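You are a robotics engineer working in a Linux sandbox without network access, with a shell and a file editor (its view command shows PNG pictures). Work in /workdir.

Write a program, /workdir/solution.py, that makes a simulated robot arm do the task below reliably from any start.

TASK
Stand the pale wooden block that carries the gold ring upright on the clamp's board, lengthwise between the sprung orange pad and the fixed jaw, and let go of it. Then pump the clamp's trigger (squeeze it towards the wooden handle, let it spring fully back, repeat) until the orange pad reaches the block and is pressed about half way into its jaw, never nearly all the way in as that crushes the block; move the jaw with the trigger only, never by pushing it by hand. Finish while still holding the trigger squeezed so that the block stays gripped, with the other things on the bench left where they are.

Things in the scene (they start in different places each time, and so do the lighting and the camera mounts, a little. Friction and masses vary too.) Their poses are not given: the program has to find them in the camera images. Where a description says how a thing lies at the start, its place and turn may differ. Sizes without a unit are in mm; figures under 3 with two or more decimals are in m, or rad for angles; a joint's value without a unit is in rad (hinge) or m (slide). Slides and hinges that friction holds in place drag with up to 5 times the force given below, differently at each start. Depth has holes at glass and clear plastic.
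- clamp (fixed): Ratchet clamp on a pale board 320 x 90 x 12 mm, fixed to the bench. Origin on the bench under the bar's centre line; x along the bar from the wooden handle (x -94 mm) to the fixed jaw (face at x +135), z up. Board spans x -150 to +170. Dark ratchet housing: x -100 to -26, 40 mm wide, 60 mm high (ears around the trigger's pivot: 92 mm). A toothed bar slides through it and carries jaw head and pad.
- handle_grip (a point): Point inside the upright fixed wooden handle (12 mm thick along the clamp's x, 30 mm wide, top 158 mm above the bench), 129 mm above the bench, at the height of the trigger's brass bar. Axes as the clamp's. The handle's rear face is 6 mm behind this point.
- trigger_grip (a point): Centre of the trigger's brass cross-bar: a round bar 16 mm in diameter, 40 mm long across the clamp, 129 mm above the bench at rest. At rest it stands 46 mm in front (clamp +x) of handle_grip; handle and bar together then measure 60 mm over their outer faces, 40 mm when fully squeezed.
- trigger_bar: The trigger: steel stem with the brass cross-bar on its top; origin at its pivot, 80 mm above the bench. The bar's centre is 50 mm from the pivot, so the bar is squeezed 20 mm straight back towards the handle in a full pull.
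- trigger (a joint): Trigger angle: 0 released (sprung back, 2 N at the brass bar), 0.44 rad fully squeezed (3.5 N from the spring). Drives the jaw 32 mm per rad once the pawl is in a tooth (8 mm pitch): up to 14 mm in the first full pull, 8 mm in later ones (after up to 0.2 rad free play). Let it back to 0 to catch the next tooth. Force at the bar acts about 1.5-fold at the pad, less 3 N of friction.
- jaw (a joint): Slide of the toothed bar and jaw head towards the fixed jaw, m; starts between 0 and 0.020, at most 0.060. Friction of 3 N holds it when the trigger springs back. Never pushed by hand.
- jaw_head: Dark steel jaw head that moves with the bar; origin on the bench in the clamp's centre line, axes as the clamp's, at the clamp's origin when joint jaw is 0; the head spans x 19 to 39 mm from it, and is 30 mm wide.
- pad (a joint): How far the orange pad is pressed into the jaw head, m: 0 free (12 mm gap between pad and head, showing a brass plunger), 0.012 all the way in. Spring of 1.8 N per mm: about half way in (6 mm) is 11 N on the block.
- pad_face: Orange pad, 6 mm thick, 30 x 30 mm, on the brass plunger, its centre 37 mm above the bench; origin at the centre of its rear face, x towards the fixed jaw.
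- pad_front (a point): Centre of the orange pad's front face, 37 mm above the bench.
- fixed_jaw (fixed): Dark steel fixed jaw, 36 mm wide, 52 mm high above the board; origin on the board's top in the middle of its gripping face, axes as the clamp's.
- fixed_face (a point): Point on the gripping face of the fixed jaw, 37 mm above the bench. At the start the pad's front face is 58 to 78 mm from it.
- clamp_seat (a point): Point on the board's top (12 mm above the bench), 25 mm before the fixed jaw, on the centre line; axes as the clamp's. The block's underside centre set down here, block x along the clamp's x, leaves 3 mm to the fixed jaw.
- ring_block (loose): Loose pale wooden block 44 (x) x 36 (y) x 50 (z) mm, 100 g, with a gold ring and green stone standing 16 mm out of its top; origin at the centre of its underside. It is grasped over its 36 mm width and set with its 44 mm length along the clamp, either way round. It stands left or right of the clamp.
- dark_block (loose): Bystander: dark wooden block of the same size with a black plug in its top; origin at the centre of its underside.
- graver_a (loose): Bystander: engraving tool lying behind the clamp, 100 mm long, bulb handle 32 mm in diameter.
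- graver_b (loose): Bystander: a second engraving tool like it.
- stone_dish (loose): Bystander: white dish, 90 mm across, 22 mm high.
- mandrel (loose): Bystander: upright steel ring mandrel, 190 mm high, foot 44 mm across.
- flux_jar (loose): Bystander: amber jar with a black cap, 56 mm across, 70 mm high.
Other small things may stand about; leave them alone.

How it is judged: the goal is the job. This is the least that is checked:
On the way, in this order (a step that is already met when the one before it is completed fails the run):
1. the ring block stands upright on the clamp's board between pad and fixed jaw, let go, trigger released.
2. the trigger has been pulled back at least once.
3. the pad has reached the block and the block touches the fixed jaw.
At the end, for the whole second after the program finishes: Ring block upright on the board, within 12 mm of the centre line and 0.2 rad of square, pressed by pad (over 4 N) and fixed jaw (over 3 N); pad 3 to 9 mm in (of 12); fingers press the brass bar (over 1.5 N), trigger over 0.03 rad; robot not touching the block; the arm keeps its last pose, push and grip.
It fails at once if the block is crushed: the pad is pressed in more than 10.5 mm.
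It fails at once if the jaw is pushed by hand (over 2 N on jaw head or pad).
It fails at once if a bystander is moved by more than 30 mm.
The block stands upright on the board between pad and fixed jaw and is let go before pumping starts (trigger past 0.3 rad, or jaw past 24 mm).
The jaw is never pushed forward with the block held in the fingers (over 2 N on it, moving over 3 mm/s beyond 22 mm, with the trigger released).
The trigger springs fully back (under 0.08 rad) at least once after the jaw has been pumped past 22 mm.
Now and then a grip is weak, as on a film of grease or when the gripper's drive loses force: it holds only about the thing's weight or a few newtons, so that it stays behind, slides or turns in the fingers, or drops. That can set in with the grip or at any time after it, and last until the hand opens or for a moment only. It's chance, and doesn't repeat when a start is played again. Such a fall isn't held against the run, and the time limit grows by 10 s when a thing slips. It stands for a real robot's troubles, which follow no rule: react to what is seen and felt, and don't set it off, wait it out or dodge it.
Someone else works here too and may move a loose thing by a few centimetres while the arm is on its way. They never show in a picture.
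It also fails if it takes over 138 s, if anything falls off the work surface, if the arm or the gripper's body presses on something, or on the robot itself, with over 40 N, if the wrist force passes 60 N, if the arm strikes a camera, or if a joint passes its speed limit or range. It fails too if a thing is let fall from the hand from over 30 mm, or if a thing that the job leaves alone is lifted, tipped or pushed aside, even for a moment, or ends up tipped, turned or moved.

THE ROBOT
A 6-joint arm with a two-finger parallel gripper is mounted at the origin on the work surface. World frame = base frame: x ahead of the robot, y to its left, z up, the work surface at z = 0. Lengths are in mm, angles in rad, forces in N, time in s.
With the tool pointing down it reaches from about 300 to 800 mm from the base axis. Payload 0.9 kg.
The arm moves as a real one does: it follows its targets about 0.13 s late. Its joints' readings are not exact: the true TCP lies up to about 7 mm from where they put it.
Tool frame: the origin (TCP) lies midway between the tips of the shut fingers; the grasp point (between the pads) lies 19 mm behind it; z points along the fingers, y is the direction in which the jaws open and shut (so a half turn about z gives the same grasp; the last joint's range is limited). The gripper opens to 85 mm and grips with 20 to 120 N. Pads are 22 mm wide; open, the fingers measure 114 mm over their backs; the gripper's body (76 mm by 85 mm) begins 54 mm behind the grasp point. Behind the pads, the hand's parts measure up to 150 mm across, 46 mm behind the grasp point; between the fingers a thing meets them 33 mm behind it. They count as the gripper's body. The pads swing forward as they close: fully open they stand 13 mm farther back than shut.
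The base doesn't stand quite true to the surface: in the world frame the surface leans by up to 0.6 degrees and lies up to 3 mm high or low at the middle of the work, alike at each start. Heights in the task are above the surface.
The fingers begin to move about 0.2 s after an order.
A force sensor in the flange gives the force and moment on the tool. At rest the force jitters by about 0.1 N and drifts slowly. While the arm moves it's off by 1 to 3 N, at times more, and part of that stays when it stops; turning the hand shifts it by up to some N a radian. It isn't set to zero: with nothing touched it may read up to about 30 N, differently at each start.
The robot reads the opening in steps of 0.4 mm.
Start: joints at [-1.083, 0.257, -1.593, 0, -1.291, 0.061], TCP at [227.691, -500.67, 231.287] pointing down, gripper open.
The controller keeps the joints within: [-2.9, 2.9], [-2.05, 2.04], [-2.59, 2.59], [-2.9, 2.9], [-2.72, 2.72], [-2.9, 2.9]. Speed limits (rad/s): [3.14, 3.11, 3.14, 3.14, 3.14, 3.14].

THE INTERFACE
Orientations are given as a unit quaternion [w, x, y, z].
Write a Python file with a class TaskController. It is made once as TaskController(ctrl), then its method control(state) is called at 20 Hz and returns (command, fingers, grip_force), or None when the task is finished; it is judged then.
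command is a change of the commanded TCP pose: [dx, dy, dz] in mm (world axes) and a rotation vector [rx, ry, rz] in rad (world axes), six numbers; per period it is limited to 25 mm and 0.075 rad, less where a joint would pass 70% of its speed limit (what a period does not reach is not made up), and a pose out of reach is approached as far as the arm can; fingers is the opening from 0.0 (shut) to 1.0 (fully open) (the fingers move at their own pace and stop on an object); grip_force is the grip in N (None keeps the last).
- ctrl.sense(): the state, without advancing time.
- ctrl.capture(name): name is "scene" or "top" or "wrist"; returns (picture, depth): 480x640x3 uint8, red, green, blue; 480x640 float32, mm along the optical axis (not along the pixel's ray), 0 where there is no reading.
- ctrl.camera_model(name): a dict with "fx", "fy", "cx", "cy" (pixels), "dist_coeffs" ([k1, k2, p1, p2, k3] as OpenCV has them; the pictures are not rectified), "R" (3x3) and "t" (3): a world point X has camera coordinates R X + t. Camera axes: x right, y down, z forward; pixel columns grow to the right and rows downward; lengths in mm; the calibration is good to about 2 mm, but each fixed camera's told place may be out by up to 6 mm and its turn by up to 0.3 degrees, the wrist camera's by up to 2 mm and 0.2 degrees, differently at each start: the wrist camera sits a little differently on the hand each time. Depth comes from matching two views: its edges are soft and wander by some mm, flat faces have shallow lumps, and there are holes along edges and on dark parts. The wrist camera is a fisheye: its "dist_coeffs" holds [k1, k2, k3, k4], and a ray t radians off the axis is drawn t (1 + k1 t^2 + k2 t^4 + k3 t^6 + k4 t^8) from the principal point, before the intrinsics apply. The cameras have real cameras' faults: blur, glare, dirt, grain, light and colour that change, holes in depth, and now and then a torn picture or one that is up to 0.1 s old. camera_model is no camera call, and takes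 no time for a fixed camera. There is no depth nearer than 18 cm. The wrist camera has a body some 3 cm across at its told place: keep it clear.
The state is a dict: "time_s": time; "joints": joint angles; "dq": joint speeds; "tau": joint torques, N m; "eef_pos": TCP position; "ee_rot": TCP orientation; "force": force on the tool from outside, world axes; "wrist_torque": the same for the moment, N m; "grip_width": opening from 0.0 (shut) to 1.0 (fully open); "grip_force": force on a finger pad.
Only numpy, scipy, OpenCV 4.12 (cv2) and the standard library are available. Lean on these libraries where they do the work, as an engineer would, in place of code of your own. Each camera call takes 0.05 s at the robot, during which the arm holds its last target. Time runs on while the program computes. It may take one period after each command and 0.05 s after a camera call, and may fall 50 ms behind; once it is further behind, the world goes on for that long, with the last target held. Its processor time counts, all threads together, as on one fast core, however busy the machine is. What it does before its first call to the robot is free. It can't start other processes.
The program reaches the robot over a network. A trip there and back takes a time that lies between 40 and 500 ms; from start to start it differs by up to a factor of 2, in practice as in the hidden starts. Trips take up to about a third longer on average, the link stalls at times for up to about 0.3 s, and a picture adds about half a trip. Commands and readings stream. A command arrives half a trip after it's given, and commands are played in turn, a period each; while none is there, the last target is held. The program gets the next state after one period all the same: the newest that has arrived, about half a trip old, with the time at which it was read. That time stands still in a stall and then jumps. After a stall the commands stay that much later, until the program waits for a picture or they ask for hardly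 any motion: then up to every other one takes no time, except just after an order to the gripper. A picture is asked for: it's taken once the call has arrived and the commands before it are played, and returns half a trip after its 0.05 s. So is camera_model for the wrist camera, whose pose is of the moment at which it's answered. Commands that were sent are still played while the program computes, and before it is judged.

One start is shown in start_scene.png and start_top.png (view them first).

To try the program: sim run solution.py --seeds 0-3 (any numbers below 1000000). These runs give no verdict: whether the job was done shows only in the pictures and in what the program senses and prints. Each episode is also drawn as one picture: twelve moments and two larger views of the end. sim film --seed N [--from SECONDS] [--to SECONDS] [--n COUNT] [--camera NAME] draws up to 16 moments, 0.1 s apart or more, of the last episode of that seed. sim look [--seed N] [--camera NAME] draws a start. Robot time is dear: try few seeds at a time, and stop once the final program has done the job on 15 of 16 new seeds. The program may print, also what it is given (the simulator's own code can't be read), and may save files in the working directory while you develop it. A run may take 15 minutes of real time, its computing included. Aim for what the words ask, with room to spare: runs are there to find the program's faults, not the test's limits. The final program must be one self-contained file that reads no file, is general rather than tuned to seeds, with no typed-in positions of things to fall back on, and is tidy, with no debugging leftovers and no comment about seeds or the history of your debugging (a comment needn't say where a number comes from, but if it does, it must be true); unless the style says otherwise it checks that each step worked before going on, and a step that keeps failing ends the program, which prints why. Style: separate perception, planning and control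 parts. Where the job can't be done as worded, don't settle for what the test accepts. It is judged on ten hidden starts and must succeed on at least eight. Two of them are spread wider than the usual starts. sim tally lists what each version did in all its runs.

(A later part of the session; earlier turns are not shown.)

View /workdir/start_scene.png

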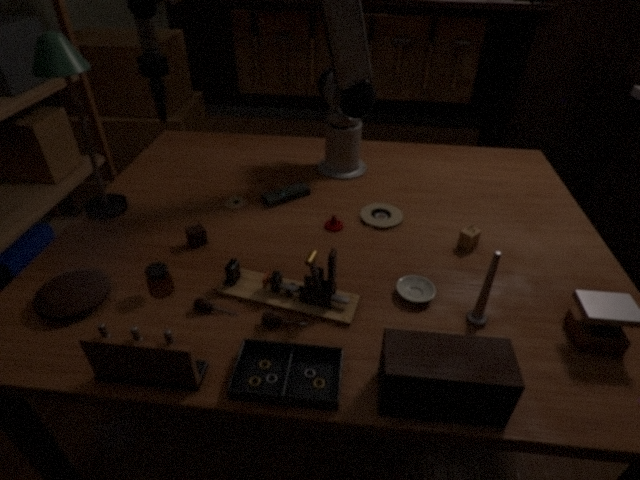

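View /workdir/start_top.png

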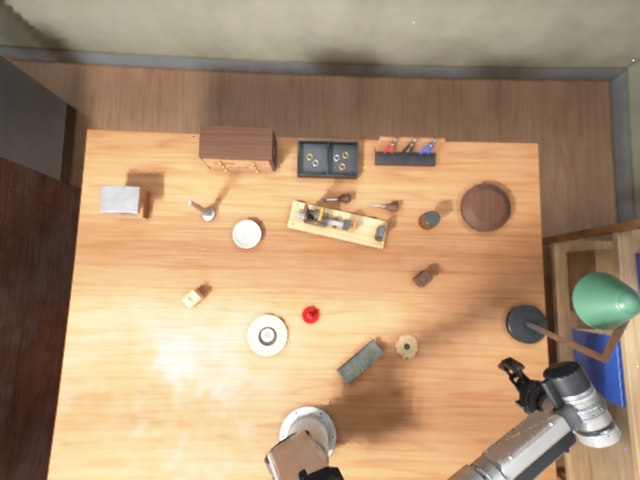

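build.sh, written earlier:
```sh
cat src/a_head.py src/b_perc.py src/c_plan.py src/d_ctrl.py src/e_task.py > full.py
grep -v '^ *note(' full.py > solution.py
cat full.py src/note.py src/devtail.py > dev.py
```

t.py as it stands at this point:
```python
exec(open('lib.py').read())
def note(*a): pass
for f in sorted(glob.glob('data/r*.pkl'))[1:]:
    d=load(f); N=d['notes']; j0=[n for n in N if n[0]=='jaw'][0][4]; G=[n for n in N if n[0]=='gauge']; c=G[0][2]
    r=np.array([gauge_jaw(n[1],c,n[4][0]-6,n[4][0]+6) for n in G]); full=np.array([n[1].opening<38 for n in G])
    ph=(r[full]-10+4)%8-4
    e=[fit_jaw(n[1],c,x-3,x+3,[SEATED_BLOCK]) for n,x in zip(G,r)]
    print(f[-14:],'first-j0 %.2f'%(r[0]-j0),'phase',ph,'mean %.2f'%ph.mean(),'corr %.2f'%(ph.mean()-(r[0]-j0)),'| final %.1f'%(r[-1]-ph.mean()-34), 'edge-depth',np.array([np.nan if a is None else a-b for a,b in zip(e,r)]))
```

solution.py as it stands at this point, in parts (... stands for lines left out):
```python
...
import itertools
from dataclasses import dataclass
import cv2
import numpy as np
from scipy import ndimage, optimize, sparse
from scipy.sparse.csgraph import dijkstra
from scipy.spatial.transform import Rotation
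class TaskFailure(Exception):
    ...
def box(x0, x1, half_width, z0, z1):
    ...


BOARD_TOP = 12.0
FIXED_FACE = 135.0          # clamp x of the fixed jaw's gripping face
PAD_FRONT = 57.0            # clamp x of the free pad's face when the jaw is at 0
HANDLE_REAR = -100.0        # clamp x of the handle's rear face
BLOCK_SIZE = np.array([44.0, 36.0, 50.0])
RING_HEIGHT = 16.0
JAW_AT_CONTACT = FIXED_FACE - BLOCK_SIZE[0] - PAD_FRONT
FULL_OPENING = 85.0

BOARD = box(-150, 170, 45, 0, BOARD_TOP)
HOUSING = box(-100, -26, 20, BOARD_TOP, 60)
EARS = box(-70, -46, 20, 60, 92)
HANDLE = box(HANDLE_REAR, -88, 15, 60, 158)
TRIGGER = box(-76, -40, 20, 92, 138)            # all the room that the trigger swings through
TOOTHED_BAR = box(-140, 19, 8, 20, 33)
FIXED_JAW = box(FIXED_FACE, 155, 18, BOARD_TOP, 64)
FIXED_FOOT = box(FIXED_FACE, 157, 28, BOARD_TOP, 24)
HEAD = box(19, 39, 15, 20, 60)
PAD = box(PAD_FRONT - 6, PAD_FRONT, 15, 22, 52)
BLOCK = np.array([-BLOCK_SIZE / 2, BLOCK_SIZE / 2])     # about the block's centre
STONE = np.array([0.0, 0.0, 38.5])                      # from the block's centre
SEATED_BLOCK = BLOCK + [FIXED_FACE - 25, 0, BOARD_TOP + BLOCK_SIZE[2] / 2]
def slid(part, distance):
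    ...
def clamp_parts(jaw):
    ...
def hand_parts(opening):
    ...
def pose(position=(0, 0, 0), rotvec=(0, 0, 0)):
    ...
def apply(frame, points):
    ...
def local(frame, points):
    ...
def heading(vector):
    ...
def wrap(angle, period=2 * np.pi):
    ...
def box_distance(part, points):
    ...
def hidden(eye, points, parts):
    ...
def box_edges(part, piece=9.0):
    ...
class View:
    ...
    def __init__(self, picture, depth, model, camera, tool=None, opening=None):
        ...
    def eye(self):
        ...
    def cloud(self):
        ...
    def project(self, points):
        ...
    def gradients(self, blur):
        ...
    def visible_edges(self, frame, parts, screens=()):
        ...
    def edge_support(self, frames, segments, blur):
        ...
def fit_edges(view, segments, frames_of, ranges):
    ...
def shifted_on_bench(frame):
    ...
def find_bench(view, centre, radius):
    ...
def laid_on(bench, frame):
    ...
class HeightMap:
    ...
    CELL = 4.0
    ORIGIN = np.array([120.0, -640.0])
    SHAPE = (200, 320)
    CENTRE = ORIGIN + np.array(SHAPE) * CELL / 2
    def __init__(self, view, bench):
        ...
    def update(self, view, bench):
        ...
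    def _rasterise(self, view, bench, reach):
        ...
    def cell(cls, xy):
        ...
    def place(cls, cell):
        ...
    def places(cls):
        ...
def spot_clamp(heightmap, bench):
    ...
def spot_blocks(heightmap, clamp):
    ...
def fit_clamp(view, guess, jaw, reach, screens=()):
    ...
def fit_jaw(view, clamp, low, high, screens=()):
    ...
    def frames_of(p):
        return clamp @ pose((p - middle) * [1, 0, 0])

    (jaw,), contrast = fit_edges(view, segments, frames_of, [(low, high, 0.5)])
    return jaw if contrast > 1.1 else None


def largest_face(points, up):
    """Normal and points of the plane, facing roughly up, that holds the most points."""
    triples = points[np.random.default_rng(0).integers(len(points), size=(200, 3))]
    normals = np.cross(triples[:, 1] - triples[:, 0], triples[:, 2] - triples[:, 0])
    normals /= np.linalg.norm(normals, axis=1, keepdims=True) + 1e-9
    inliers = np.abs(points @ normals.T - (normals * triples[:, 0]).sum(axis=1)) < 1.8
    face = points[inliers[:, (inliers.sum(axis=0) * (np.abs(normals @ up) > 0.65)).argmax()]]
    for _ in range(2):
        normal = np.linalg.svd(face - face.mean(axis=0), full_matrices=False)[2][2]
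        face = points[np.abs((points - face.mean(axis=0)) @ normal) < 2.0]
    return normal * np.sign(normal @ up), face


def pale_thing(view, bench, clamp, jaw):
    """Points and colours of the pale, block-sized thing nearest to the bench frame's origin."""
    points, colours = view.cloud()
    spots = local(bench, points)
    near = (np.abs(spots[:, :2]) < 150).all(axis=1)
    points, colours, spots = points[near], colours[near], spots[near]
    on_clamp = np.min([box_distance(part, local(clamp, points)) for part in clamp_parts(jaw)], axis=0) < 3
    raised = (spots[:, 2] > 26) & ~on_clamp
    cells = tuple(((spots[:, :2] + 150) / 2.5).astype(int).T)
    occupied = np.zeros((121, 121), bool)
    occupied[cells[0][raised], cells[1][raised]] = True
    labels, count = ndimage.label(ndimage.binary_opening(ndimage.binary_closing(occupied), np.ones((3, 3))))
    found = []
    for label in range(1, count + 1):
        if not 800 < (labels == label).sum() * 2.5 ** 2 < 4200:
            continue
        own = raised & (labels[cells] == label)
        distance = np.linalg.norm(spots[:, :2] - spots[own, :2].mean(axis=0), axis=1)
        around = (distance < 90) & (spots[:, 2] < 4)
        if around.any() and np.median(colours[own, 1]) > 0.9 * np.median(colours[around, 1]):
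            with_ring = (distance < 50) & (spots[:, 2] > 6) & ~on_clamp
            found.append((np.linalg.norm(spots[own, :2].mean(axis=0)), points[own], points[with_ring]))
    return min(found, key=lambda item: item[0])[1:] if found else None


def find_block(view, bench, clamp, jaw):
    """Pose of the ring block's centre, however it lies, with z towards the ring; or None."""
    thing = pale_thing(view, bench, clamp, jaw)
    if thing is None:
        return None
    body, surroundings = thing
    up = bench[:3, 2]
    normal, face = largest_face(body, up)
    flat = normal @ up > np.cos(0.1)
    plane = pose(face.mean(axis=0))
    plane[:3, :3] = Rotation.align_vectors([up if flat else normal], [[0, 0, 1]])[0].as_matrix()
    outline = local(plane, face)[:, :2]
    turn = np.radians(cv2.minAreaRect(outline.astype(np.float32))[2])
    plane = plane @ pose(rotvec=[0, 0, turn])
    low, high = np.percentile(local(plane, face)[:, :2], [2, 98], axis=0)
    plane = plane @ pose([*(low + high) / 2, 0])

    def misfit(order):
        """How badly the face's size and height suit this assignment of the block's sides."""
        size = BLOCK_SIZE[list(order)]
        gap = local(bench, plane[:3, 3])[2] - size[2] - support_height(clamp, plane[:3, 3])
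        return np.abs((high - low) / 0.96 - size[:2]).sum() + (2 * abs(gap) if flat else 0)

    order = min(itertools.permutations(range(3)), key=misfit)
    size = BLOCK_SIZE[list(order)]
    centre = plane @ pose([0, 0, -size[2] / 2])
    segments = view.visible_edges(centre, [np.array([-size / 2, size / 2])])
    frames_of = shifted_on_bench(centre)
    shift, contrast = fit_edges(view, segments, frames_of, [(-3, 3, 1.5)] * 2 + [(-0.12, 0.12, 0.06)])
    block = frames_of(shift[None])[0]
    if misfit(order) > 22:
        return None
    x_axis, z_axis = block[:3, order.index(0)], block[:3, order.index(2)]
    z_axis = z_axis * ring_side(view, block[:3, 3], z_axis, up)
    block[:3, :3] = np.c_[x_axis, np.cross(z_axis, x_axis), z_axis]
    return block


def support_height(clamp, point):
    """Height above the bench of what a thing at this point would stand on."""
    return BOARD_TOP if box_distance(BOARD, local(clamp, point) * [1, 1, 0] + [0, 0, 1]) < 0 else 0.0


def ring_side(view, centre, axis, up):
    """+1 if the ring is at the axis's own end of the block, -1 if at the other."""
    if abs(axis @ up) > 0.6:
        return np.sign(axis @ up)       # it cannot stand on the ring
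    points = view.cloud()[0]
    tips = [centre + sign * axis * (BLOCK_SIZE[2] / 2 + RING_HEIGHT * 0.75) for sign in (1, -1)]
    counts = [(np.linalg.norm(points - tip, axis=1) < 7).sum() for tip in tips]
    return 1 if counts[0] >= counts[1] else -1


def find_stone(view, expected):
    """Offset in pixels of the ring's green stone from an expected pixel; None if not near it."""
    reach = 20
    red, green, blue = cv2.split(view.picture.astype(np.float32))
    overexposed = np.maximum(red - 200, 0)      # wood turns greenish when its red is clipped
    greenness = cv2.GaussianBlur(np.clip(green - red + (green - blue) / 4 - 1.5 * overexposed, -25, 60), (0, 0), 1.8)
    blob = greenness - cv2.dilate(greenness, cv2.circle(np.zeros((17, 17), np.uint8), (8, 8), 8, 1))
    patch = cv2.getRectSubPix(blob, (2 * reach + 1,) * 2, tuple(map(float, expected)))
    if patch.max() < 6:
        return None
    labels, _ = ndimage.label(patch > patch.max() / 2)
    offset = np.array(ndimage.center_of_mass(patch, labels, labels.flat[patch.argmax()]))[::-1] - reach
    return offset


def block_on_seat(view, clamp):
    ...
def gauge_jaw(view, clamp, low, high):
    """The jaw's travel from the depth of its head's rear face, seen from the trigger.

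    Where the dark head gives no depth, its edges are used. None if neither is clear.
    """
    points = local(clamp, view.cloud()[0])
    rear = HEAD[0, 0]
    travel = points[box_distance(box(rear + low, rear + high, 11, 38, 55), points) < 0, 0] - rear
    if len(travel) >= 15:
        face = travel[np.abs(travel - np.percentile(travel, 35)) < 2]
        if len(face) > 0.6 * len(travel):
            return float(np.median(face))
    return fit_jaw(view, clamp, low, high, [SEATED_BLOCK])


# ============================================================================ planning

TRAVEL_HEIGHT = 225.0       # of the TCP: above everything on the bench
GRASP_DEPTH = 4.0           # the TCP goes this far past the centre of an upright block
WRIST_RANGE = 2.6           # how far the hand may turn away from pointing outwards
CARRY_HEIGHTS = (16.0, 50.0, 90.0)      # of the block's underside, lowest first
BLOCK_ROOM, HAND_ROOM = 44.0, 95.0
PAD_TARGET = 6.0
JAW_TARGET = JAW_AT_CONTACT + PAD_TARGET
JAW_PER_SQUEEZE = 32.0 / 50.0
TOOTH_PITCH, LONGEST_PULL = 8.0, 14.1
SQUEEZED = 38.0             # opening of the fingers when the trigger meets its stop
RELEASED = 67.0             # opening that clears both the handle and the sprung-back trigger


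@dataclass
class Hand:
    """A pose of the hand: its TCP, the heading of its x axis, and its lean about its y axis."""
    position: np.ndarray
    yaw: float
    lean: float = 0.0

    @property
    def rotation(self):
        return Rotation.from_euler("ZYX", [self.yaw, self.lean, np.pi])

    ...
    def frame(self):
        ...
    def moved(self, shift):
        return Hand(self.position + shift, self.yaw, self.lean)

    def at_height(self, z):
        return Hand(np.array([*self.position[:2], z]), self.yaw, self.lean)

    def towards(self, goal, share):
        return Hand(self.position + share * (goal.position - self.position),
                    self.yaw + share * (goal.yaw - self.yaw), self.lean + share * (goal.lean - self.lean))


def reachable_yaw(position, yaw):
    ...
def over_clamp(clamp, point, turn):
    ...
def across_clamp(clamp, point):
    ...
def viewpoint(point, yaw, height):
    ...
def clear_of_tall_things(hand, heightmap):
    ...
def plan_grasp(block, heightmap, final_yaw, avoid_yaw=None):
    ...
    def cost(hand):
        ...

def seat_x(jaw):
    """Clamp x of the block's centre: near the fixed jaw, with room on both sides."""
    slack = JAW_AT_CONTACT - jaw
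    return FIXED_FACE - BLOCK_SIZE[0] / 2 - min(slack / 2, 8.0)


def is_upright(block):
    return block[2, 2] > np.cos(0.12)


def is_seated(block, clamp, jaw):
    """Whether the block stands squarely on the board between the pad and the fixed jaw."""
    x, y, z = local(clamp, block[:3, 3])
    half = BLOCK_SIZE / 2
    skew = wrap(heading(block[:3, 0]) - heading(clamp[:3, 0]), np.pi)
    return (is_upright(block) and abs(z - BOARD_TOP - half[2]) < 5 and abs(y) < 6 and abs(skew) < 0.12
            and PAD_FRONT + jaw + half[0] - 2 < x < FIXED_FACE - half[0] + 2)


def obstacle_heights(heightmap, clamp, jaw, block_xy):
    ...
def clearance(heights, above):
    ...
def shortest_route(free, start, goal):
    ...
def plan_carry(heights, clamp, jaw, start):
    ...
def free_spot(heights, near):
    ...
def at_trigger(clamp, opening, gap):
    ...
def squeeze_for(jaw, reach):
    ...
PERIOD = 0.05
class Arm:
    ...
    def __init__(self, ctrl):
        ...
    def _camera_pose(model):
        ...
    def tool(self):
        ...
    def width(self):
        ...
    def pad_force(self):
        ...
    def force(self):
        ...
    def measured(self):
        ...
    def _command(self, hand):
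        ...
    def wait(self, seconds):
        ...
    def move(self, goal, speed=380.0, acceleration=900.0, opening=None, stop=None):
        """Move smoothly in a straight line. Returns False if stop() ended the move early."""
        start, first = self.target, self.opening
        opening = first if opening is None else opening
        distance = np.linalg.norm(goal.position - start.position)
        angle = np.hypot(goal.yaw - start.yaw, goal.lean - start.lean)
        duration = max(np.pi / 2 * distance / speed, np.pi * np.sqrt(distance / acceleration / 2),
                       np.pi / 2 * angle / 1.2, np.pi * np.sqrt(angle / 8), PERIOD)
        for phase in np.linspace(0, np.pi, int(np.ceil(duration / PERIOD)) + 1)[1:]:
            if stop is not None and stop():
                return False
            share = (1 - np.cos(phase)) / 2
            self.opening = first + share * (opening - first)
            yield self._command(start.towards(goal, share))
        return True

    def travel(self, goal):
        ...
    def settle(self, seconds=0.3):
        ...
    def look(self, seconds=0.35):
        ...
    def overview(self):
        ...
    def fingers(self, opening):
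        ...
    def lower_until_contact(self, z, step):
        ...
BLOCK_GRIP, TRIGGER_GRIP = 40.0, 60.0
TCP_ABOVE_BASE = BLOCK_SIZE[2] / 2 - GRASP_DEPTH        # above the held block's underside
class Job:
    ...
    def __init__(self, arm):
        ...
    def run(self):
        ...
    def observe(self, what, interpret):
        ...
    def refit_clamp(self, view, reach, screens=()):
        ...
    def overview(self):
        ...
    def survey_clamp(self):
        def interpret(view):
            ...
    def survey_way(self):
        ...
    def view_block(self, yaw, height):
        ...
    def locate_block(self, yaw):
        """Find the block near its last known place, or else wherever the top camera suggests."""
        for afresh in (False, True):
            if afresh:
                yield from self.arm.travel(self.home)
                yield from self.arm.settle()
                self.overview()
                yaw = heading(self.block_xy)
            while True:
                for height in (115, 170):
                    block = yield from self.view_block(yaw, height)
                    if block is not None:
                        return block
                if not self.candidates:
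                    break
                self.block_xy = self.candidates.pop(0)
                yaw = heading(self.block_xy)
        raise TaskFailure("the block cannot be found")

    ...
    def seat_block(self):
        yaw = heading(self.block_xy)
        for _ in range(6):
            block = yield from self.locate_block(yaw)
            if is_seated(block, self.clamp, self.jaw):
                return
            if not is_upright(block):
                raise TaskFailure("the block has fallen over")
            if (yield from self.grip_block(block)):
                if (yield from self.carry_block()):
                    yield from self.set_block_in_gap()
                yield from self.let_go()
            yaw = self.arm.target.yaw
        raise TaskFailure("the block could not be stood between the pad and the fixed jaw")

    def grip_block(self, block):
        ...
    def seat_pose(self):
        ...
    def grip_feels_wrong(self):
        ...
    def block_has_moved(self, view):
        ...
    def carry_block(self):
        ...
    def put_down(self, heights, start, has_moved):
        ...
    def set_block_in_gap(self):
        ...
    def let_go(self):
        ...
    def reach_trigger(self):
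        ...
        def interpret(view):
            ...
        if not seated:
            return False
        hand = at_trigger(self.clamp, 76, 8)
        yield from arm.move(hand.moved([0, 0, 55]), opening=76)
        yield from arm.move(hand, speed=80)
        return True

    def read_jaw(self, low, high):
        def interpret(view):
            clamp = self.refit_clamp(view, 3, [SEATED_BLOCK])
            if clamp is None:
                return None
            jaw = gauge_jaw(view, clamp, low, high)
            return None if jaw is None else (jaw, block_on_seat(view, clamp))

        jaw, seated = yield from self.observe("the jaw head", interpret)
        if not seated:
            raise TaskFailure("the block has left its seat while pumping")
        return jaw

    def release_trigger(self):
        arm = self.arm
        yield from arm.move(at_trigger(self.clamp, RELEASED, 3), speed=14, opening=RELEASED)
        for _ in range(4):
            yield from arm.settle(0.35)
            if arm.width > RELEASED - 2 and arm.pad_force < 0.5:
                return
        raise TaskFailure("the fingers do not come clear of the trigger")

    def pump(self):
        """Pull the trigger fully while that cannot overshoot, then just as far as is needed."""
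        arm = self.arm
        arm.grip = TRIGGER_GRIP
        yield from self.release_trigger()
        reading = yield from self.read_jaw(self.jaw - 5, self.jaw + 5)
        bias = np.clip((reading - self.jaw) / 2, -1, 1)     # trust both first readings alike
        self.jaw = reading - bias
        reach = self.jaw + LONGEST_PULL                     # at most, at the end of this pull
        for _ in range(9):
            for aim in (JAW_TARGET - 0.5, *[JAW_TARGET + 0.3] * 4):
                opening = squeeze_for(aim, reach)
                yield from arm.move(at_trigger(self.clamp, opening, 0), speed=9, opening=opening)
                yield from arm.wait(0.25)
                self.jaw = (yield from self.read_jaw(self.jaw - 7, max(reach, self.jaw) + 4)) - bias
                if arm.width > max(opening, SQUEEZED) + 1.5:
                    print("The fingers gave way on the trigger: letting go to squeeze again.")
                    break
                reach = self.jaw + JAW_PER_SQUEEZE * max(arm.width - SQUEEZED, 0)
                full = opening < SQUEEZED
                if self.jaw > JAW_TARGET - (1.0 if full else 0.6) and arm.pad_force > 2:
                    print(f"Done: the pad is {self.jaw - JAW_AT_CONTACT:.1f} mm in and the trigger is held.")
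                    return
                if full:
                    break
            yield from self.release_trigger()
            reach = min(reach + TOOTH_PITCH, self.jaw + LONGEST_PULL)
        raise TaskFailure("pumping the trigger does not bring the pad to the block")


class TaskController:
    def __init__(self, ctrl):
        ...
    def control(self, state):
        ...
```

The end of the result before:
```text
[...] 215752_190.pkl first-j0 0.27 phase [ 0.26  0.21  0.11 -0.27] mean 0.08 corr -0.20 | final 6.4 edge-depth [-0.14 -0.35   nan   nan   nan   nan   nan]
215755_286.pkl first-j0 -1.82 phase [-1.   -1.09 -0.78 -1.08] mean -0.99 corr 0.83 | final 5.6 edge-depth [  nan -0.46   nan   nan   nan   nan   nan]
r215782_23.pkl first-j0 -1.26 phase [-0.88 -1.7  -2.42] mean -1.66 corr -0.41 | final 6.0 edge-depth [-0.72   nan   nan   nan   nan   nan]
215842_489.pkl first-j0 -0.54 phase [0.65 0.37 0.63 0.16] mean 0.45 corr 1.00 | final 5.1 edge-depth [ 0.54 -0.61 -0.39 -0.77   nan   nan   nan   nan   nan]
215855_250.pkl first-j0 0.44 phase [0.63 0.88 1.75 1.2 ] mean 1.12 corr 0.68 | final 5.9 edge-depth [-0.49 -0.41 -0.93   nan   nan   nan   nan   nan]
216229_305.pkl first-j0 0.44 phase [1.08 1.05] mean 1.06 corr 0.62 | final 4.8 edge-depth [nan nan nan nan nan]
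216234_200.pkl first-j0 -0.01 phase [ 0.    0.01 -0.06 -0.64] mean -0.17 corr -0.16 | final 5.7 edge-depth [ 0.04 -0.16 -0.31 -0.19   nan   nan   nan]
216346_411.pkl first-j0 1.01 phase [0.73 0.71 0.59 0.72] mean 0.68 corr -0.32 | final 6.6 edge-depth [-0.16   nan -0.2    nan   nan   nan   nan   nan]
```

```bash
cd /workdir; python3 - <<'E'
def sub(f,a,b):
    s=open(f).read(); assert a in s,(f,a); open(f,'w').write(s.replace(a,b))
p='src/b_perc.py'; s=open(p).read()
i,j=s.index('def largest_face'),s.index('def pale_thing'); s=s[:i]+s[j:]
s=s.replace('"""Points and colours of the pale,','"""Upper points of the pale,')
s=s.replace('''            with_ring = (distance < 50) & (spots[:, 2] > 6) & ~on_clamp
''','').replace(", points[own], points[with_ring]))",", spots[own]))").replace("item[0])[1:] if found","item[0])[1] if found")
s=s.replace('''"""Upper points of the pale, block-sized thing nearest to the bench frame's origin."""''','''"""Upper points, in the bench frame, of the pale block-sized thing nearest to its origin."""''')
i,j=s.index('def find_block'),s.index('def support_height')
s=s[:i]+'''def find_block(view, bench, clamp, jaw):
    """Pose of the centre of the pale block; None unless it is seen whole and upright."""
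    points = pale_thing(view, bench, clamp, jaw)
    if points is None:
        return None
    top = np.percentile(points[:, 2], 70)
    face = points[np.abs(points[:, 2] - top) < 2.5]
    turned = pose(rotvec=[0, 0, np.radians(cv2.minAreaRect(face[:, :2].astype(np.float32))[2])])
    low, high = np.percentile(local(turned, face)[:, :2], [2, 98], axis=0)
    size = high - low
    guess = (bench @ turned @ pose([*(low + high) / 2, np.median(face[:, 2]) - BLOCK_SIZE[2] / 2])
             @ pose(rotvec=[0, 0, 0 if size[0] > size[1] else np.pi / 2]))
    tallness = np.median(face[:, 2]) - support_height(clamp, guess[:3, 3])
    soft_edges = 4.0        # the depth rounds this much off the top's length and width
    if abs(tallness - BLOCK_SIZE[2]) > 3.5 or np.abs(np.sort(size)[::-1] + soft_edges - BLOCK_SIZE[:2]).max() > 6:
        return None
    segments = view.visible_edges(guess, [BLOCK])
    frames_of = shifted_on_bench(guess)
    shift, _ = fit_edges(view, segments, frames_of, [(-3, 3, 1.5)] * 2 + [(-0.12, 0.12, 0.06)])
    note("block", view, frames_of(shift[None])[0], segments, np.r_[shift, size, tallness], _)
    return frames_of(shift[None])[0]


'''+s[j:]
i,j=s.index('def ring_side'),s.index('def find_stone'); s=s[:i]+s[j:]
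open(p,'w').write(s)
sub('src/a_head.py','RING_HEIGHT = 16.0\n','')
c='src/c_plan.py'
sub(c,'''def is_upright(block):
    return block[2, 2] > np.cos(0.12)


''','')
sub(c,"(is_upright(block) and abs(z","(abs(z")
sub(c,'''its TCP, the heading of its x axis, and its lean about its y axis."""''','''its TCP and the heading of its x axis."""''')
sub(c,'"""A pose of the hand:','"""A pose of the downward-pointing hand:')
sub(c,"    lean: float = 0.0\n","")
sub(c,'"ZYX", [self.yaw, self.lean, np.pi]','"ZX", [self.yaw, np.pi]')
sub(c,", self.yaw, self.lean)",", self.yaw)")
sub(c,'''Hand(self.position + share * (goal.position - self.position),
                    self.yaw + share * (goal.yaw - self.yaw), self.lean + share * (goal.lean - self.lean))''','''Hand(self.position + share * (goal.position - self.position), self.yaw + share * (goal.yaw - self.yaw))''')
sub('src/d_ctrl.py',"np.hypot(goal.yaw - start.yaw, goal.lean - start.lean)","abs(goal.yaw - start.yaw)")
t='src/e_task.py'
sub(t,'''            if not is_upright(block):
                raise TaskFailure("the block has fallen over")
''','')
sub(t,"the block cannot be found","the block is nowhere to be seen standing upright")
s=open(t).read()
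i,j=s.index("    def read_jaw"),s.index("    def release_trigger")
s=s[:i]+'''    def read_jaw(self, low, high):
        """Gauge the jaw from the trigger, in a picture that also shows the block on its seat."""
        return (yield from self.observe(
            "the jaw head with the block upright in front of it",
            lambda view: gauge_jaw(view, self.clamp, low, high) if block_on_seat(view, self.clamp) else None))

'''+s[j:]
s=s.replace('''        reading = yield from self.read_jaw(self.jaw - 5, self.jaw + 5)
        bias = np.clip((reading - self.jaw) / 2, -1, 1)     # trust both first readings alike
        self.jaw = reading - bias
        reach = self.jaw + LONGEST_PULL                     # at most, at the end of this pull
''','''        self.clamp = yield from self.observe("the clamp", lambda view: self.refit_clamp(view, 3, [SEATED_BLOCK]))
        reading = yield from self.read_jaw(self.jaw - 6, self.jaw + 6)
        bias = np.clip(reading - self.jaw, -2, 2)       # the survey saw the jaw better, from above
        self.jaw = reading - bias
        reach = self.jaw + LONGEST_PULL                 # the furthest that this pull can take the jaw
''')
open(t,'w').write(s)
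E
sh build.sh; cat > t.py <<'E'
exec(open('lib.py').read())
def note(*a): pass
E=[]
for f in sorted(glob.glob('data/r*.pkl')):
    d=load(f); N=d['notes']; j0=[n for n in N if n[0]=='jaw'][0][4]; out=[]
    for k,n in enumerate(N):
        if n[0]=='block':
            cl=[m for m in N if m[0]=='clamp']; c=min(cl,key=lambda m:np.linalg.norm(m[1].eye-n[1].eye))[2]
            b=find_block(n[1],find_bench(n[1],n[2][:2,3],200),c,j0)
            out.append(None if b is None else round(float(np.linalg.norm(b[:3,3]-n[2][:3,3])),1))
    G=[n for n in N if n[0]=='gauge']
    e=[fit_jaw(n[1],n[2],n[4][0]-15,n[4][0]+5,[SEATED_BLOCK]) for n in G]
    print(out,np.array([np.nan if a is None else a-n[4][0] for a,n in zip(e,G)]))
E
python3 t.py; sed -n '/= planning/,$p' solution.py
```

```text
[0.1, 0.1, 0.0] []
[0.1, 0.8, 0.7] [-0.69 -0.81 -0.24  1.9   2.   -0.66]
[0.1, 0.0, 0.0] [-0.57 -0.55 -0.64 -0.71 -0.63 -0.23 -0.31]
[0.1, 0.0, 0.1] [-0.74 -0.7   0.35  0.28  0.24]
[0.0, 0.0, 0.1] [-0.14 -0.35 -0.46 -0.53  0.14  0.27 -0.35]
[0.0, 0.1, 0.0] [-0.42 -0.39 -0.69 -1.14 -0.5  -0.11 -0.48]
[0.0, 0.1, 0.1, 0.2, 0.2, 0.1, 0.1] [-0.72 -0.76 -0.19  4.03  1.69  1.61]
[0.1, 0.3, 0.0] [ 0.54 -0.59 -0.46 -0.76 -0.15  2.22  0.    0.56  0.44]
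[0.1, 0.0, 0.1, 0.1, 0.2] [-0.54 -0.41 -0.81 -1.71 -1.21 -1.08 -0.77 -0.74]
[0.1, 0.1, 0.0, 0.0, 0.0] [-0.85 -0.81 -0.62 -0.75 -0.74]
[0.1, 0.1, 0.1, 0.1, 0.0] [ 0.04 -0.1  -0.27 -0.12  0.5  -0.11  0.08]
[0.0, 0.0, 0.0, 0.1, 0.0] [-0.16  0.   -0.16 -0.33 -0.39 -0.44 -0.43 -0.79]
# ============================================================================ planning

TRAVEL_HEIGHT = 225.0       # of the TCP: above everything on the bench
GRASP_DEPTH = 4.0           # the TCP goes this far past the centre of an upright block
WRIST_RANGE = 2.6           # how far the hand may turn away from pointing outwards
CARRY_HEIGHTS = (16.0, 50.0, 90.0)      # of the block's underside, lowest first
BLOCK_ROOM, HAND_ROOM = 44.0, 95.0
PAD_TARGET = 6.0
JAW_TARGET = JAW_AT_CONTACT + PAD_TARGET
JAW_PER_SQUEEZE = 32.0 / 50.0
TOOTH_PITCH, LONGEST_PULL = 8.0, 14.1
SQUEEZED = 38.0             # opening of the fingers when the trigger meets its stop
RELEASED = 67.0             # opening that clears both the handle and the sprung-back trigger


@dataclass
class Hand:
    """A pose of the downward-pointing hand: its TCP and the heading of its x axis."""
    position: np.ndarray
    yaw: float

    @property
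    def rotation(self):
        return Rotation.from_euler("ZX", [self.yaw, np.pi])

    @property
    def frame(self):
        return pose(self.position, self.rotation.as_rotvec())

    def moved(self, shift):
        return Hand(self.position + shift, self.yaw)

    def at_height(self, z):
        return Hand(np.array([*self.position[:2], z]), self.yaw)

    def towards(self, goal, share):
        return Hand(self.position + share * (goal.position - self.position), self.yaw + share * (goal.yaw - self.yaw))


def reachable_yaw(position, yaw):
    """The same heading, counted from outwards as the last joint does."""
    return heading(position) + wrap(yaw - heading(position))


def over_clamp(clamp, point, turn):
    """The hand pointing down at a point of the clamp's frame, turned from the clamp's x."""
    position = apply(clamp, point)
    return Hand(position, reachable_yaw(position, heading(clamp[:3, 0]) + turn))


def across_clamp(clamp, point):
    """The hand with its fingers opening along the clamp and its camera on the far side."""
    hands = [over_clamp(clamp, point, turn) for turn in (np.pi / 2, -np.pi / 2)]
    return min(hands, key=lambda hand: abs(hand.yaw - heading(hand.position)))


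def viewpoint(point, yaw, height):
    """The hand from which the wrist camera sees a bench point clear of the fingers."""
    return Hand(point + [-26 * np.cos(yaw), -26 * np.sin(yaw), height], yaw)


def clear_of_tall_things(hand, heightmap):
    """The hand raised, if need be, so that it can turn without meeting anything tall."""
    near = np.linalg.norm(HeightMap.places() - hand.position[:2], axis=-1) < 90
    tallest = min(heightmap.obstacles[near].max(), 195)
    return hand.at_height(max(hand.position[2], tallest + 5))


def plan_grasp(block, heightmap, final_yaw, avoid_yaw=None):
    """The grasp over an upright block's width that leaves the camera room and turns least."""
    position = block[:3, 3] - [0, 0, GRASP_DEPTH]
    tall = HeightMap.place(np.argwhere(heightmap.obstacles > 120))

    def cost(hand):
        camera = apply(hand.frame, [66, 12, 0])[:2]
        crowded = (np.linalg.norm(tall - camera, axis=1) < 45).any()
        twisted = abs(hand.yaw - heading(position)) > WRIST_RANGE
        tried = avoid_yaw is not None and abs(hand.yaw - avoid_yaw) < 1
        return abs(hand.yaw - final_yaw) + 5 * tried + 10 * crowded + 100 * twisted

    yaws = [reachable_yaw(position, heading(block[:3, 0]) + turn) for turn in (0, np.pi)]
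    return min((Hand(position, yaw) for yaw in yaws), key=cost)


def seat_x(jaw):
    """Clamp x of the block's centre: near the fixed jaw, with room on both sides."""
    slack = JAW_AT_CONTACT - jaw
    return FIXED_FACE - BLOCK_SIZE[0] / 2 - min(slack / 2, 8.0)


def is_seated(block, clamp, jaw):
    """Whether the block stands squarely on the board between the pad and the fixed jaw."""
    x, y, z = local(clamp, block[:3, 3])
    half = BLOCK_SIZE / 2
    skew = wrap(heading(block[:3, 0]) - heading(clamp[:3, 0]), np.pi)
    return (abs(z - BOARD_TOP - half[2]) < 5 and abs(y) < 6 and abs(skew) < 0.12
            and PAD_FRONT + jaw + half[0] - 2 < x < FIXED_FACE - half[0] + 2)


def obstacle_heights(heightmap, clamp, jaw, block_xy):
    """The height map without the block, with the clamp drawn in and uncharted ground occupied."""
    places = HeightMap.places()
    heights = np.where(heightmap.charted, heightmap.obstacles, np.maximum(heightmap.obstacles, 24))
    heights[np.linalg.norm(places - block_xy, axis=-1) < 42] = 0
    xy = local(clamp, np.dstack([places, np.zeros(HeightMap.SHAPE)]))[..., :2]
    for part in clamp_parts(jaw):
        inside = ((xy > part[0, :2] - 2) & (xy < part[1, :2] + 2)).all(axis=-1)
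        heights[inside] = np.maximum(heights[inside], part[1, 2])
    return heights


def clearance(heights, above):
    """Distance of each cell from the nearest thing higher than given; lone specks aside."""
    things = heights > above
    things &= ndimage.uniform_filter(things.astype(np.float32), 3) > 0.15
    if not things.any():
        return np.full(heights.shape, np.inf)
    return ndimage.distance_transform_edt(~things) * HeightMap.CELL


def shortest_route(free, start, goal):
    """Corners of a short way through the free cells, after start and up to goal; or None."""
    ends = [tuple(HeightMap.cell(end)) for end in (start, goal)]
    if not all(free[end] for end in ends):
        return None
    index = np.arange(free.size).reshape(free.shape)
    cells = np.argwhere(free[1:-1, 1:-1]) + 1
    links = []
    for step in ((0, 1), (1, 0), (1, 1), (1, -1)):
        linked = cells[free[tuple((cells + step).T)]]
        links.append((np.full(len(linked), np.hypot(*step)), index[tuple(linked.T)], index[tuple((linked + step).T)]))
    lengths, tails, heads = map(np.concatenate, zip(*links))
    graph = sparse.csr_matrix((lengths, (tails, heads)), shape=(free.size, free.size))
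    distance, towards_goal = dijkstra(graph, directed=False, indices=index[ends[1]], return_predecessors=True)
    node = index[ends[0]]
    if np.isinf(distance[node]):
        return None
    path = [start]
    while (node := towards_goal[node]) >= 0:
        path.append(HeightMap.place(np.unravel_index(node, free.shape)))
    path[max(len(path) - 1, 1):] = [goal]
    corners, here = [], 0
    while here < len(path) - 1:
        here = next((k for k in range(len(path) - 1, here + 1, -1)
                     if free[tuple(HeightMap.cell(np.linspace(path[here], path[k], 120)).T)].all()), here + 1)
        corners.append(path[here])
    return corners


def plan_carry(heights, clamp, jaw, start):
    """Height and corners of the way from start (x, y) to a stop beside or above the seat.

    The lowest height with a reasonably direct way is taken, so that a block that slips
    has not far to fall. Below the jaws' tops the block enters the gap from the side.
    """
    places = HeightMap.places()
    radius = np.linalg.norm(places, axis=-1)
    for height in CARRY_HEIGHTS:
        low = clearance(heights, max(height - 25, 6))
        tall = clearance(heights, height + 60)
        routes = []
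        for side in (-88, 88) if height < FIXED_JAW[1, 2] + 15 else (0,):
            stop = apply(clamp, [seat_x(jaw), side, 0])[:2]
            to_end = np.minimum(*(np.linalg.norm(places - end, axis=-1) for end in (start, stop)))
            free = ((low > np.minimum(BLOCK_ROOM, 33 + to_end / 4)) & (tall > np.minimum(HAND_ROOM, 75 + to_end / 4))
                    & ((radius > 320) & (radius < 780) | (to_end < 40)))
            corners = shortest_route(free, start, stop)
            if corners:
                length = np.linalg.norm(np.diff([start, *corners], axis=0), axis=1).sum()
                if length < 1.5 * np.linalg.norm(stop - start) + 150 and len(corners) <= 6:
                    routes.append((length, corners))
        if routes:
            return height, min(routes, key=lambda route: route[0])[1]
    return TRAVEL_HEIGHT - 15, [apply(clamp, [seat_x(jaw), 0, 0])[:2]]


def free_spot(heights, near):
    """The nearest place (x, y) where the block can be put down and taken again."""
    free = (clearance(heights, 6) > 33) & (clearance(heights, 76) > 75)
    if free[tuple(HeightMap.cell(near))]:
        return near
    places = HeightMap.places()[free]
    return places[np.linalg.norm(places - near, axis=1).argmin()]


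def at_trigger(clamp, opening, gap):
    """The hand round handle and trigger, with its rear pad a gap behind the handle."""
    height = np.interp(opening, (SQUEEZED, RELEASED), (118.5, 114.5))    # closing pads swing forward
    return across_clamp(clamp, [HANDLE_REAR - gap + opening / 2, 0, height])


def squeeze_for(jaw, reach):
    """The opening that brings the jaw to a travel, if a full pull would bring it to reach."""
    opening = SQUEEZED + (reach - jaw) / JAW_PER_SQUEEZE
    return opening if opening > SQUEEZED + 0.5 else SQUEEZED - 1


# ============================================================================ control

PERIOD = 0.05


class Arm:
    """Motions and pictures. Methods that take time are generators of controller commands."""

    def __init__(self, ctrl):
        self.ctrl = ctrl
        self.wrist_model = ctrl.camera_model("wrist")
        self.state = ctrl.sense()
        self.mount = np.linalg.inv(self.tool) @ self._camera_pose(self.wrist_model)
        self.target = self.measured()
        self.opening, self.grip = FULL_OPENING, 40.0

    @staticmethod
    def _camera_pose(model):
        world = np.eye(4)
        world[:3, :3], world[:3, 3] = model["R"], model["t"]
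        return np.linalg.inv(world)

    @property
    def tool(self):
        """The tool's pose as the joints report it."""
        return pose(self.state["eef_pos"], Rotation.from_quat(self.state["ee_rot"], scalar_first=True).as_rotvec())

    @property
    def width(self):
        return self.state["grip_width"] * FULL_OPENING

    @property
    def pad_force(self):
        return self.state["grip_force"]

    @property
    def force(self):
        return np.asarray(self.state["force"], float)

    def measured(self):
        return Hand(self.tool[:3, 3], reachable_yaw(self.tool[:3, 3], heading(self.tool[:3, 0])))

    def _command(self, hand):
        turn = (hand.rotation * self.target.rotation.inv()).as_rotvec()
        change = np.r_[hand.position - self.target.position, turn]
        self.target = hand
        return change, self.opening / FULL_OPENING, self.grip

    def wait(self, seconds):
        for _ in range(round(seconds / PERIOD)):
            yield self._command(self.target)

    def move(self, goal, speed=380.0, acceleration=900.0, opening=None, stop=None):
        """Move smoothly in a straight line. Returns False if stop() ended the move early."""
        start, first = self.target, self.opening
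        opening = first if opening is None else opening
        distance = np.linalg.norm(goal.position - start.position)
        angle = abs(goal.yaw - start.yaw)
        duration = max(np.pi / 2 * distance / speed, np.pi * np.sqrt(distance / acceleration / 2),
                       np.pi / 2 * angle / 1.2, np.pi * np.sqrt(angle / 8), PERIOD)
        for phase in np.linspace(0, np.pi, int(np.ceil(duration / PERIOD)) + 1)[1:]:
            if stop is not None and stop():
                return False
            share = (1 - np.cos(phase)) / 2
            self.opening = first + share * (opening - first)
            yield self._command(start.towards(goal, share))
        return True

    def travel(self, goal):
        """Go up, across above everything, and down to the goal."""
        height = max(TRAVEL_HEIGHT, goal.position[2])
        if self.target.position[2] < height - 10:
            yield from self.move(self.target.at_height(height))
        yield from self.move(goal.at_height(height))
        yield from self.move(goal)

    def settle(self, seconds=0.3):
        """Wait until all commands have been played and the readings show their result."""
        yield from self.wait(seconds)
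        self.ctrl.camera_model("wrist")     # answered only after the commands before it
        self.state = self.ctrl.sense()

    def look(self, seconds=0.35):
        """A wrist view, taken once the arm has come to rest."""
        yield from self.wait(seconds)
        picture, depth = self.ctrl.capture("wrist")
        self.state = self.ctrl.sense()
        if np.linalg.norm(self.tool[:3, 3] - self.target.position) > 8:     # a command was cut short
            self.target = self.measured()
        return View(picture, depth, self.wrist_model, self.tool @ self.mount, self.tool, self.width)

    def overview(self):
        picture, depth = self.ctrl.capture("top")
        model = self.ctrl.camera_model("top")
        return View(picture, depth, model, self._camera_pose(model))

    def fingers(self, opening):
        """Open or close the fingers and wait until they stand still."""
        self.opening = opening
        yield from self.settle(0.5)
        for _ in range(8):
            before = self.width
            if abs(before - opening) < 1:
                return
            yield from self.settle(0.15)
            if abs(self.width - before) < 0.3:
                return

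    def lower_until_contact(self, z, step):
        """Go down to a height at the most, until the held block presses on something.

        The force is read after each step, since readings lag too much to stop a motion.
        """
        rest = self.force[2]
        while self.target.position[2] > z and self.force[2] - rest < 3:
            yield from self.move(self.target.moved([0, 0, -step]))
            yield from self.settle(0.15)


# ============================================================================ task

BLOCK_GRIP, TRIGGER_GRIP = 40.0, 60.0
TCP_ABOVE_BASE = BLOCK_SIZE[2] / 2 - GRASP_DEPTH        # above the held block's underside


class Job:
    """The steps of the task. Each checks its result, and is repeated a few times if need be."""

    def __init__(self, arm):
        self.arm = arm
        self.home = arm.target
        self.heightmap = None
        self.clamp = None           # pose of the clamp, as last seen by the wrist camera
        self.jaw = None             # travel of the jaw
        self.block_xy = None        # where the block was last known to be
        self.candidates = []        # other places at which the top camera saw something like it
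        self.stoneless_yaw = None   # the hand's heading when the stone last failed to show
        self.bench = None           # the bench's plane around the block
        self.stone_pixel = None     # where the stone showed when the block was gripped

    def run(self):
        self.overview()
        yield from self.survey_clamp()
        yield from self.survey_way()
        for _ in range(3):
            yield from self.seat_block()
            if (yield from self.reach_trigger()):
                yield from self.pump()
                return
        raise TaskFailure("the block does not stay between the pad and the fixed jaw")

    def observe(self, what, interpret):
        """Take wrist views until interpret makes something of one."""
        for _ in range(4):
            result = interpret((yield from self.arm.look()))
            if result is not None:
                return result
        raise TaskFailure(f"the wrist camera cannot make out {what}")

    def refit_clamp(self, view, reach, screens=()):
        """The clamp's pose as a view shows it, or None."""
        bench = find_bench(view, self.clamp[:2, 3], 250)
        guess = self.clamp if bench is None else laid_on(bench, self.clamp)
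        return fit_clamp(view, guess, 10.0 if self.jaw is None else self.jaw, reach, screens)

    # ---- finding things

    def overview(self):
        """Map the bench from the top camera and find the clamp and the block roughly."""
        for _ in range(4):
            view = self.arm.overview()
            bench = find_bench(view, HeightMap.CENTRE, 420)
            if bench is None:
                continue
            self.heightmap = HeightMap(view, bench)
            if self.clamp is None:
                self.clamp = spot_clamp(self.heightmap, bench)
            blocks = [] if self.clamp is None else spot_blocks(self.heightmap, self.clamp)
            if blocks:
                self.block_xy, *self.candidates = blocks
                return
        raise TaskFailure(f"the top camera does not show the {'clamp' if self.clamp is None else 'pale block'}")

    def survey_clamp(self):
        def interpret(view):
            clamp = self.refit_clamp(view, 30)
            jaw = None if clamp is None else fit_jaw(view, clamp, -2, 23)
            if jaw is None:
                return None
            self.heightmap.update(view, clamp)
            return clamp, jaw

        hand = across_clamp(self.clamp, [60, 0, 0])
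        yield from self.arm.travel(viewpoint(hand.position, hand.yaw, 175))
        self.clamp, self.jaw = yield from self.observe("the clamp and its jaw", interpret)

    def survey_way(self):
        """Chart the bench between block and clamp, from the side that the hand has hidden."""
        middle = (self.block_xy + self.seat_pose().position[:2]) / 2
        yaw = heading(middle)
        radius = max(np.linalg.norm(middle) - 130, 330)
        yield from self.arm.travel(Hand(np.array([radius * np.cos(yaw), radius * np.sin(yaw), TRAVEL_HEIGHT]), yaw))
        view = yield from self.arm.look()
        bench = find_bench(view, middle, 300)
        if bench is not None:
            self.heightmap.update(view, bench)

    def view_block(self, yaw, height):
        """Look at the block's last known place. Returns its pose, or None."""
        place = laid_on(self.clamp, pose([*self.block_xy, 0]))[:3, 3]
        hand = clear_of_tall_things(viewpoint(place, reachable_yaw(place, yaw), height), self.heightmap)
        near = np.linalg.norm(hand.position[:2] - self.arm.target.position[:2]) < 80
        go = self.arm.move if near else self.arm.travel
        yield from go(hand)
        view = yield from self.arm.look()
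        bench = find_bench(view, self.block_xy, 200)
        block = None if bench is None else find_block(view, bench, self.clamp, self.jaw)
        if block is not None:
            self.heightmap.update(view, bench)
            self.bench, self.block_xy = bench, block[:2, 3]
            if box_distance(BOARD, local(self.clamp, block[:3, 3])) < 60:
                clamp = self.refit_clamp(view, 6)
                self.clamp = self.clamp if clamp is None else clamp
        return block

    def locate_block(self, yaw):
        """Find the block near its last known place, or else wherever the top camera suggests."""
        for afresh in (False, True):
            if afresh:
                yield from self.arm.travel(self.home)
                yield from self.arm.settle()
                self.overview()
                yaw = heading(self.block_xy)
            while True:
                for height in (115, 170):
                    block = yield from self.view_block(yaw, height)
                    if block is not None:
                        return block
                if not self.candidates:
                    break
                self.block_xy = self.candidates.pop(0)
                yaw = heading(self.block_xy)
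        raise TaskFailure("the block is nowhere to be seen standing upright")

    # ---- putting the block into the clamp

    def seat_block(self):
        yaw = heading(self.block_xy)
        for _ in range(6):
            block = yield from self.locate_block(yaw)
            if is_seated(block, self.clamp, self.jaw):
                return
            if (yield from self.grip_block(block)):
                if (yield from self.carry_block()):
                    yield from self.set_block_in_gap()
                yield from self.let_go()
            yaw = self.arm.target.yaw
        raise TaskFailure("the block could not be stood between the pad and the fixed jaw")

    def grip_block(self, block):
        """Look again from close by, go down and close. Returns whether the block is held."""
        arm = self.arm
        grasp = plan_grasp(block, self.heightmap, self.seat_pose().yaw, self.stoneless_yaw)
        again = yield from self.view_block(grasp.yaw, 105)
        if again is None or np.linalg.norm(again[:2, 3] - block[:2, 3]) > 8:
            return False
        grasp = plan_grasp(again, self.heightmap, grasp.yaw, self.stoneless_yaw)
        yield from arm.move(grasp.moved([0, 0, 55]), opening=66)
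        yield from arm.move(grasp, speed=100)
        view = yield from arm.look()
        expected = view.project(apply(again, STONE))
        offset = find_stone(view, expected)
        if offset is not None and np.abs(offset).max() < 7:
            self.candidates = []
            arm.grip = BLOCK_GRIP
            yield from arm.fingers(0)
            offset = find_stone((yield from arm.look(0.1)), expected)
            if offset is not None and abs(arm.width - BLOCK_SIZE[1]) < 3:
                self.stone_pixel, self.stoneless_yaw = expected + offset, None
                return True
        yield from self.let_go()
        if offset is None:      # glare may hide the stone from one side, but not from both
            if self.stoneless_yaw is not None and self.candidates:
                self.block_xy, self.stoneless_yaw = self.candidates.pop(0), None
            else:
                self.stoneless_yaw = grasp.yaw
        return False

    def seat_pose(self):
        return over_clamp(self.clamp, [seat_x(self.jaw), 0, BOARD_TOP + TCP_ABOVE_BASE], 0)

    def grip_feels_wrong(self):
        return self.arm.width < BLOCK_SIZE[1] - 4 or self.arm.pad_force < BLOCK_GRIP / 2

    def block_has_moved(self, view):
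        offset = find_stone(view, self.stone_pixel)
        return offset is None or np.linalg.norm(offset) > 3

    def carry_block(self):
        """Carry the block to a stop next to the seat. If it slips, put it down and return False."""
        arm = self.arm
        start, first_yaw = self.block_xy, arm.target.yaw
        heights = obstacle_heights(self.heightmap, self.clamp, self.jaw, start)
        height, corners = plan_carry(heights, self.clamp, self.jaw, start)
        last_yaw = self.seat_pose().yaw
        gone = np.cumsum(np.linalg.norm(np.diff([start, start, *corners], axis=0), axis=1))
        shares = [*gone[:-1] / max(gone[-1], 1.0), 1.0]
        for xy, share in zip([start, *corners], shares):
            ground = np.interp(share, (0, 1), [laid_on(plane, pose([*xy, 0]))[2, 3] for plane in (self.bench, self.clamp)])
            underside = ground + (max(height, BOARD_TOP + 10) if share == 1 else height)
            hand = Hand(np.array([*xy, underside + TCP_ABOVE_BASE]), first_yaw + share * (last_yaw - first_yaw))
            arrived = yield from arm.move(hand, speed=200, acceleration=400, stop=self.grip_feels_wrong)
            view = yield from arm.look()
            if not arrived or self.grip_feels_wrong() or self.block_has_moved(view):
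                print("The grip on the block gave way: putting it down to grip it again.")
                yield from self.put_down(heights, start, self.block_has_moved(view))
                return False
        clamp = fit_clamp(view, self.clamp, self.jaw, 6)
        self.clamp = self.clamp if clamp is None else clamp
        return True

    def put_down(self, heights, start, has_moved):
        """Stand the block on the nearest free place, if it is still in the fingers."""
        arm = self.arm
        here = self.block_xy = arm.target.position[:2]
        if arm.width < BLOCK_SIZE[1] - 4:
            return
        not_left = np.linalg.norm(here - start) < 3
        self.block_xy = here if not_left else free_spot(heights, here)
        ground = laid_on(self.bench, pose([*self.block_xy, 0]))[:3, 3]
        standing = Hand(ground + [0, 0, support_height(self.clamp, ground) + TCP_ABOVE_BASE], arm.target.yaw)
        yield from arm.move(standing.at_height(arm.target.position[2]), speed=80)
        margin = 30 if has_moved else 6
        yield from arm.move(standing.at_height(min(standing.position[2] + margin, arm.target.position[2])), speed=80)
        yield from arm.settle(0.15)
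        yield from arm.lower_until_contact(standing.position[2] - 1, step=2.0)

    def set_block_in_gap(self):
        arm = self.arm
        seat = self.seat_pose()
        self.block_xy = seat.position[:2]
        yield from arm.move(seat.at_height(arm.target.position[2]), speed=100)
        if arm.target.position[2] > seat.position[2] + 30:
            yield from arm.move(seat.moved([0, 0, 24]), speed=80)
        if not self.block_has_moved((yield from arm.look())):
            yield from arm.move(seat.moved([0, 0, 4.5]), speed=60)
            yield from arm.settle()
        yield from arm.lower_until_contact(seat.position[2] - 3, step=1.5)

    def let_go(self):
        arm = self.arm
        yield from arm.fingers(66)
        if arm.width < 55:
            raise TaskFailure("the fingers do not open")
        yield from arm.move(arm.target.moved([0, 0, 70]), speed=200)
        arm.opening = FULL_OPENING

    # ---- pumping

    def reach_trigger(self):
        """Bring the open fingers round handle and trigger. False if the block is off its seat."""
        def interpret(view):
            clamp = self.refit_clamp(view, 9, [SEATED_BLOCK])
            return None if clamp is None else (clamp, block_on_seat(view, clamp))

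        arm = self.arm
        above = at_trigger(self.clamp, 76, 8).moved([0, 0, 62])
        yield from arm.move(arm.target.at_height(above.position[2] + 10))
        yield from arm.move(above)
        self.clamp, seated = yield from self.observe("the clamp", interpret)
        if not seated:
            return False
        hand = at_trigger(self.clamp, 76, 8)
        yield from arm.move(hand.moved([0, 0, 55]), opening=76)
        yield from arm.move(hand, speed=80)
        return True

    def read_jaw(self, low, high):
        """Gauge the jaw from the trigger, in a picture that also shows the block on its seat."""
        return (yield from self.observe(
            "the jaw head with the block upright in front of it",
            lambda view: gauge_jaw(view, self.clamp, low, high) if block_on_seat(view, self.clamp) else None))

    def release_trigger(self):
        arm = self.arm
        yield from arm.move(at_trigger(self.clamp, RELEASED, 3), speed=14, opening=RELEASED)
        for _ in range(4):
            yield from arm.settle(0.35)
            if arm.width > RELEASED - 2 and arm.pad_force < 0.5:
                return
        raise TaskFailure("the fingers do not come clear of the trigger")

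    def pump(self):
        """Pull the trigger fully while that cannot overshoot, then just as far as is needed."""
        arm = self.arm
        arm.grip = TRIGGER_GRIP
        yield from self.release_trigger()
        self.clamp = yield from self.observe("the clamp", lambda view: self.refit_clamp(view, 3, [SEATED_BLOCK]))
        reading = yield from self.read_jaw(self.jaw - 6, self.jaw + 6)
        bias = np.clip(reading - self.jaw, -2, 2)       # the survey saw the jaw better, from above
        self.jaw = reading - bias
        reach = self.jaw + LONGEST_PULL                 # the furthest that this pull can take the jaw
        for _ in range(9):
            for aim in (JAW_TARGET - 0.5, *[JAW_TARGET + 0.3] * 4):
                opening = squeeze_for(aim, reach)
                yield from arm.move(at_trigger(self.clamp, opening, 0), speed=9, opening=opening)
                yield from arm.wait(0.25)
                self.jaw = (yield from self.read_jaw(self.jaw - 7, max(reach, self.jaw) + 4)) - bias
                if arm.width > max(opening, SQUEEZED) + 1.5:
                    print("The fingers gave way on the trigger: letting go to squeeze again.")
                    break
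                reach = self.jaw + JAW_PER_SQUEEZE * max(arm.width - SQUEEZED, 0)
                full = opening < SQUEEZED
                if self.jaw > JAW_TARGET - (1.0 if full else 0.6) and arm.pad_force > 2:
                    print(f"Done: the pad is {self.jaw - JAW_AT_CONTACT:.1f} mm in and the trigger is held.")
                    return
                if full:
                    break
            yield from self.release_trigger()
            reach = min(reach + TOOTH_PITCH, self.jaw + LONGEST_PULL)
        raise TaskFailure("pumping the trigger does not bring the pad to the block")


class TaskController:
    def __init__(self, ctrl):
        self.arm = Arm(ctrl)
        self.commands = Job(self.arm).run()

    def control(self, state):
        self.arm.state = state
        try:
            return next(self.commands, None)
        except TaskFailure as failure:
            print(f"Stopped: {failure}.")
            return None
```

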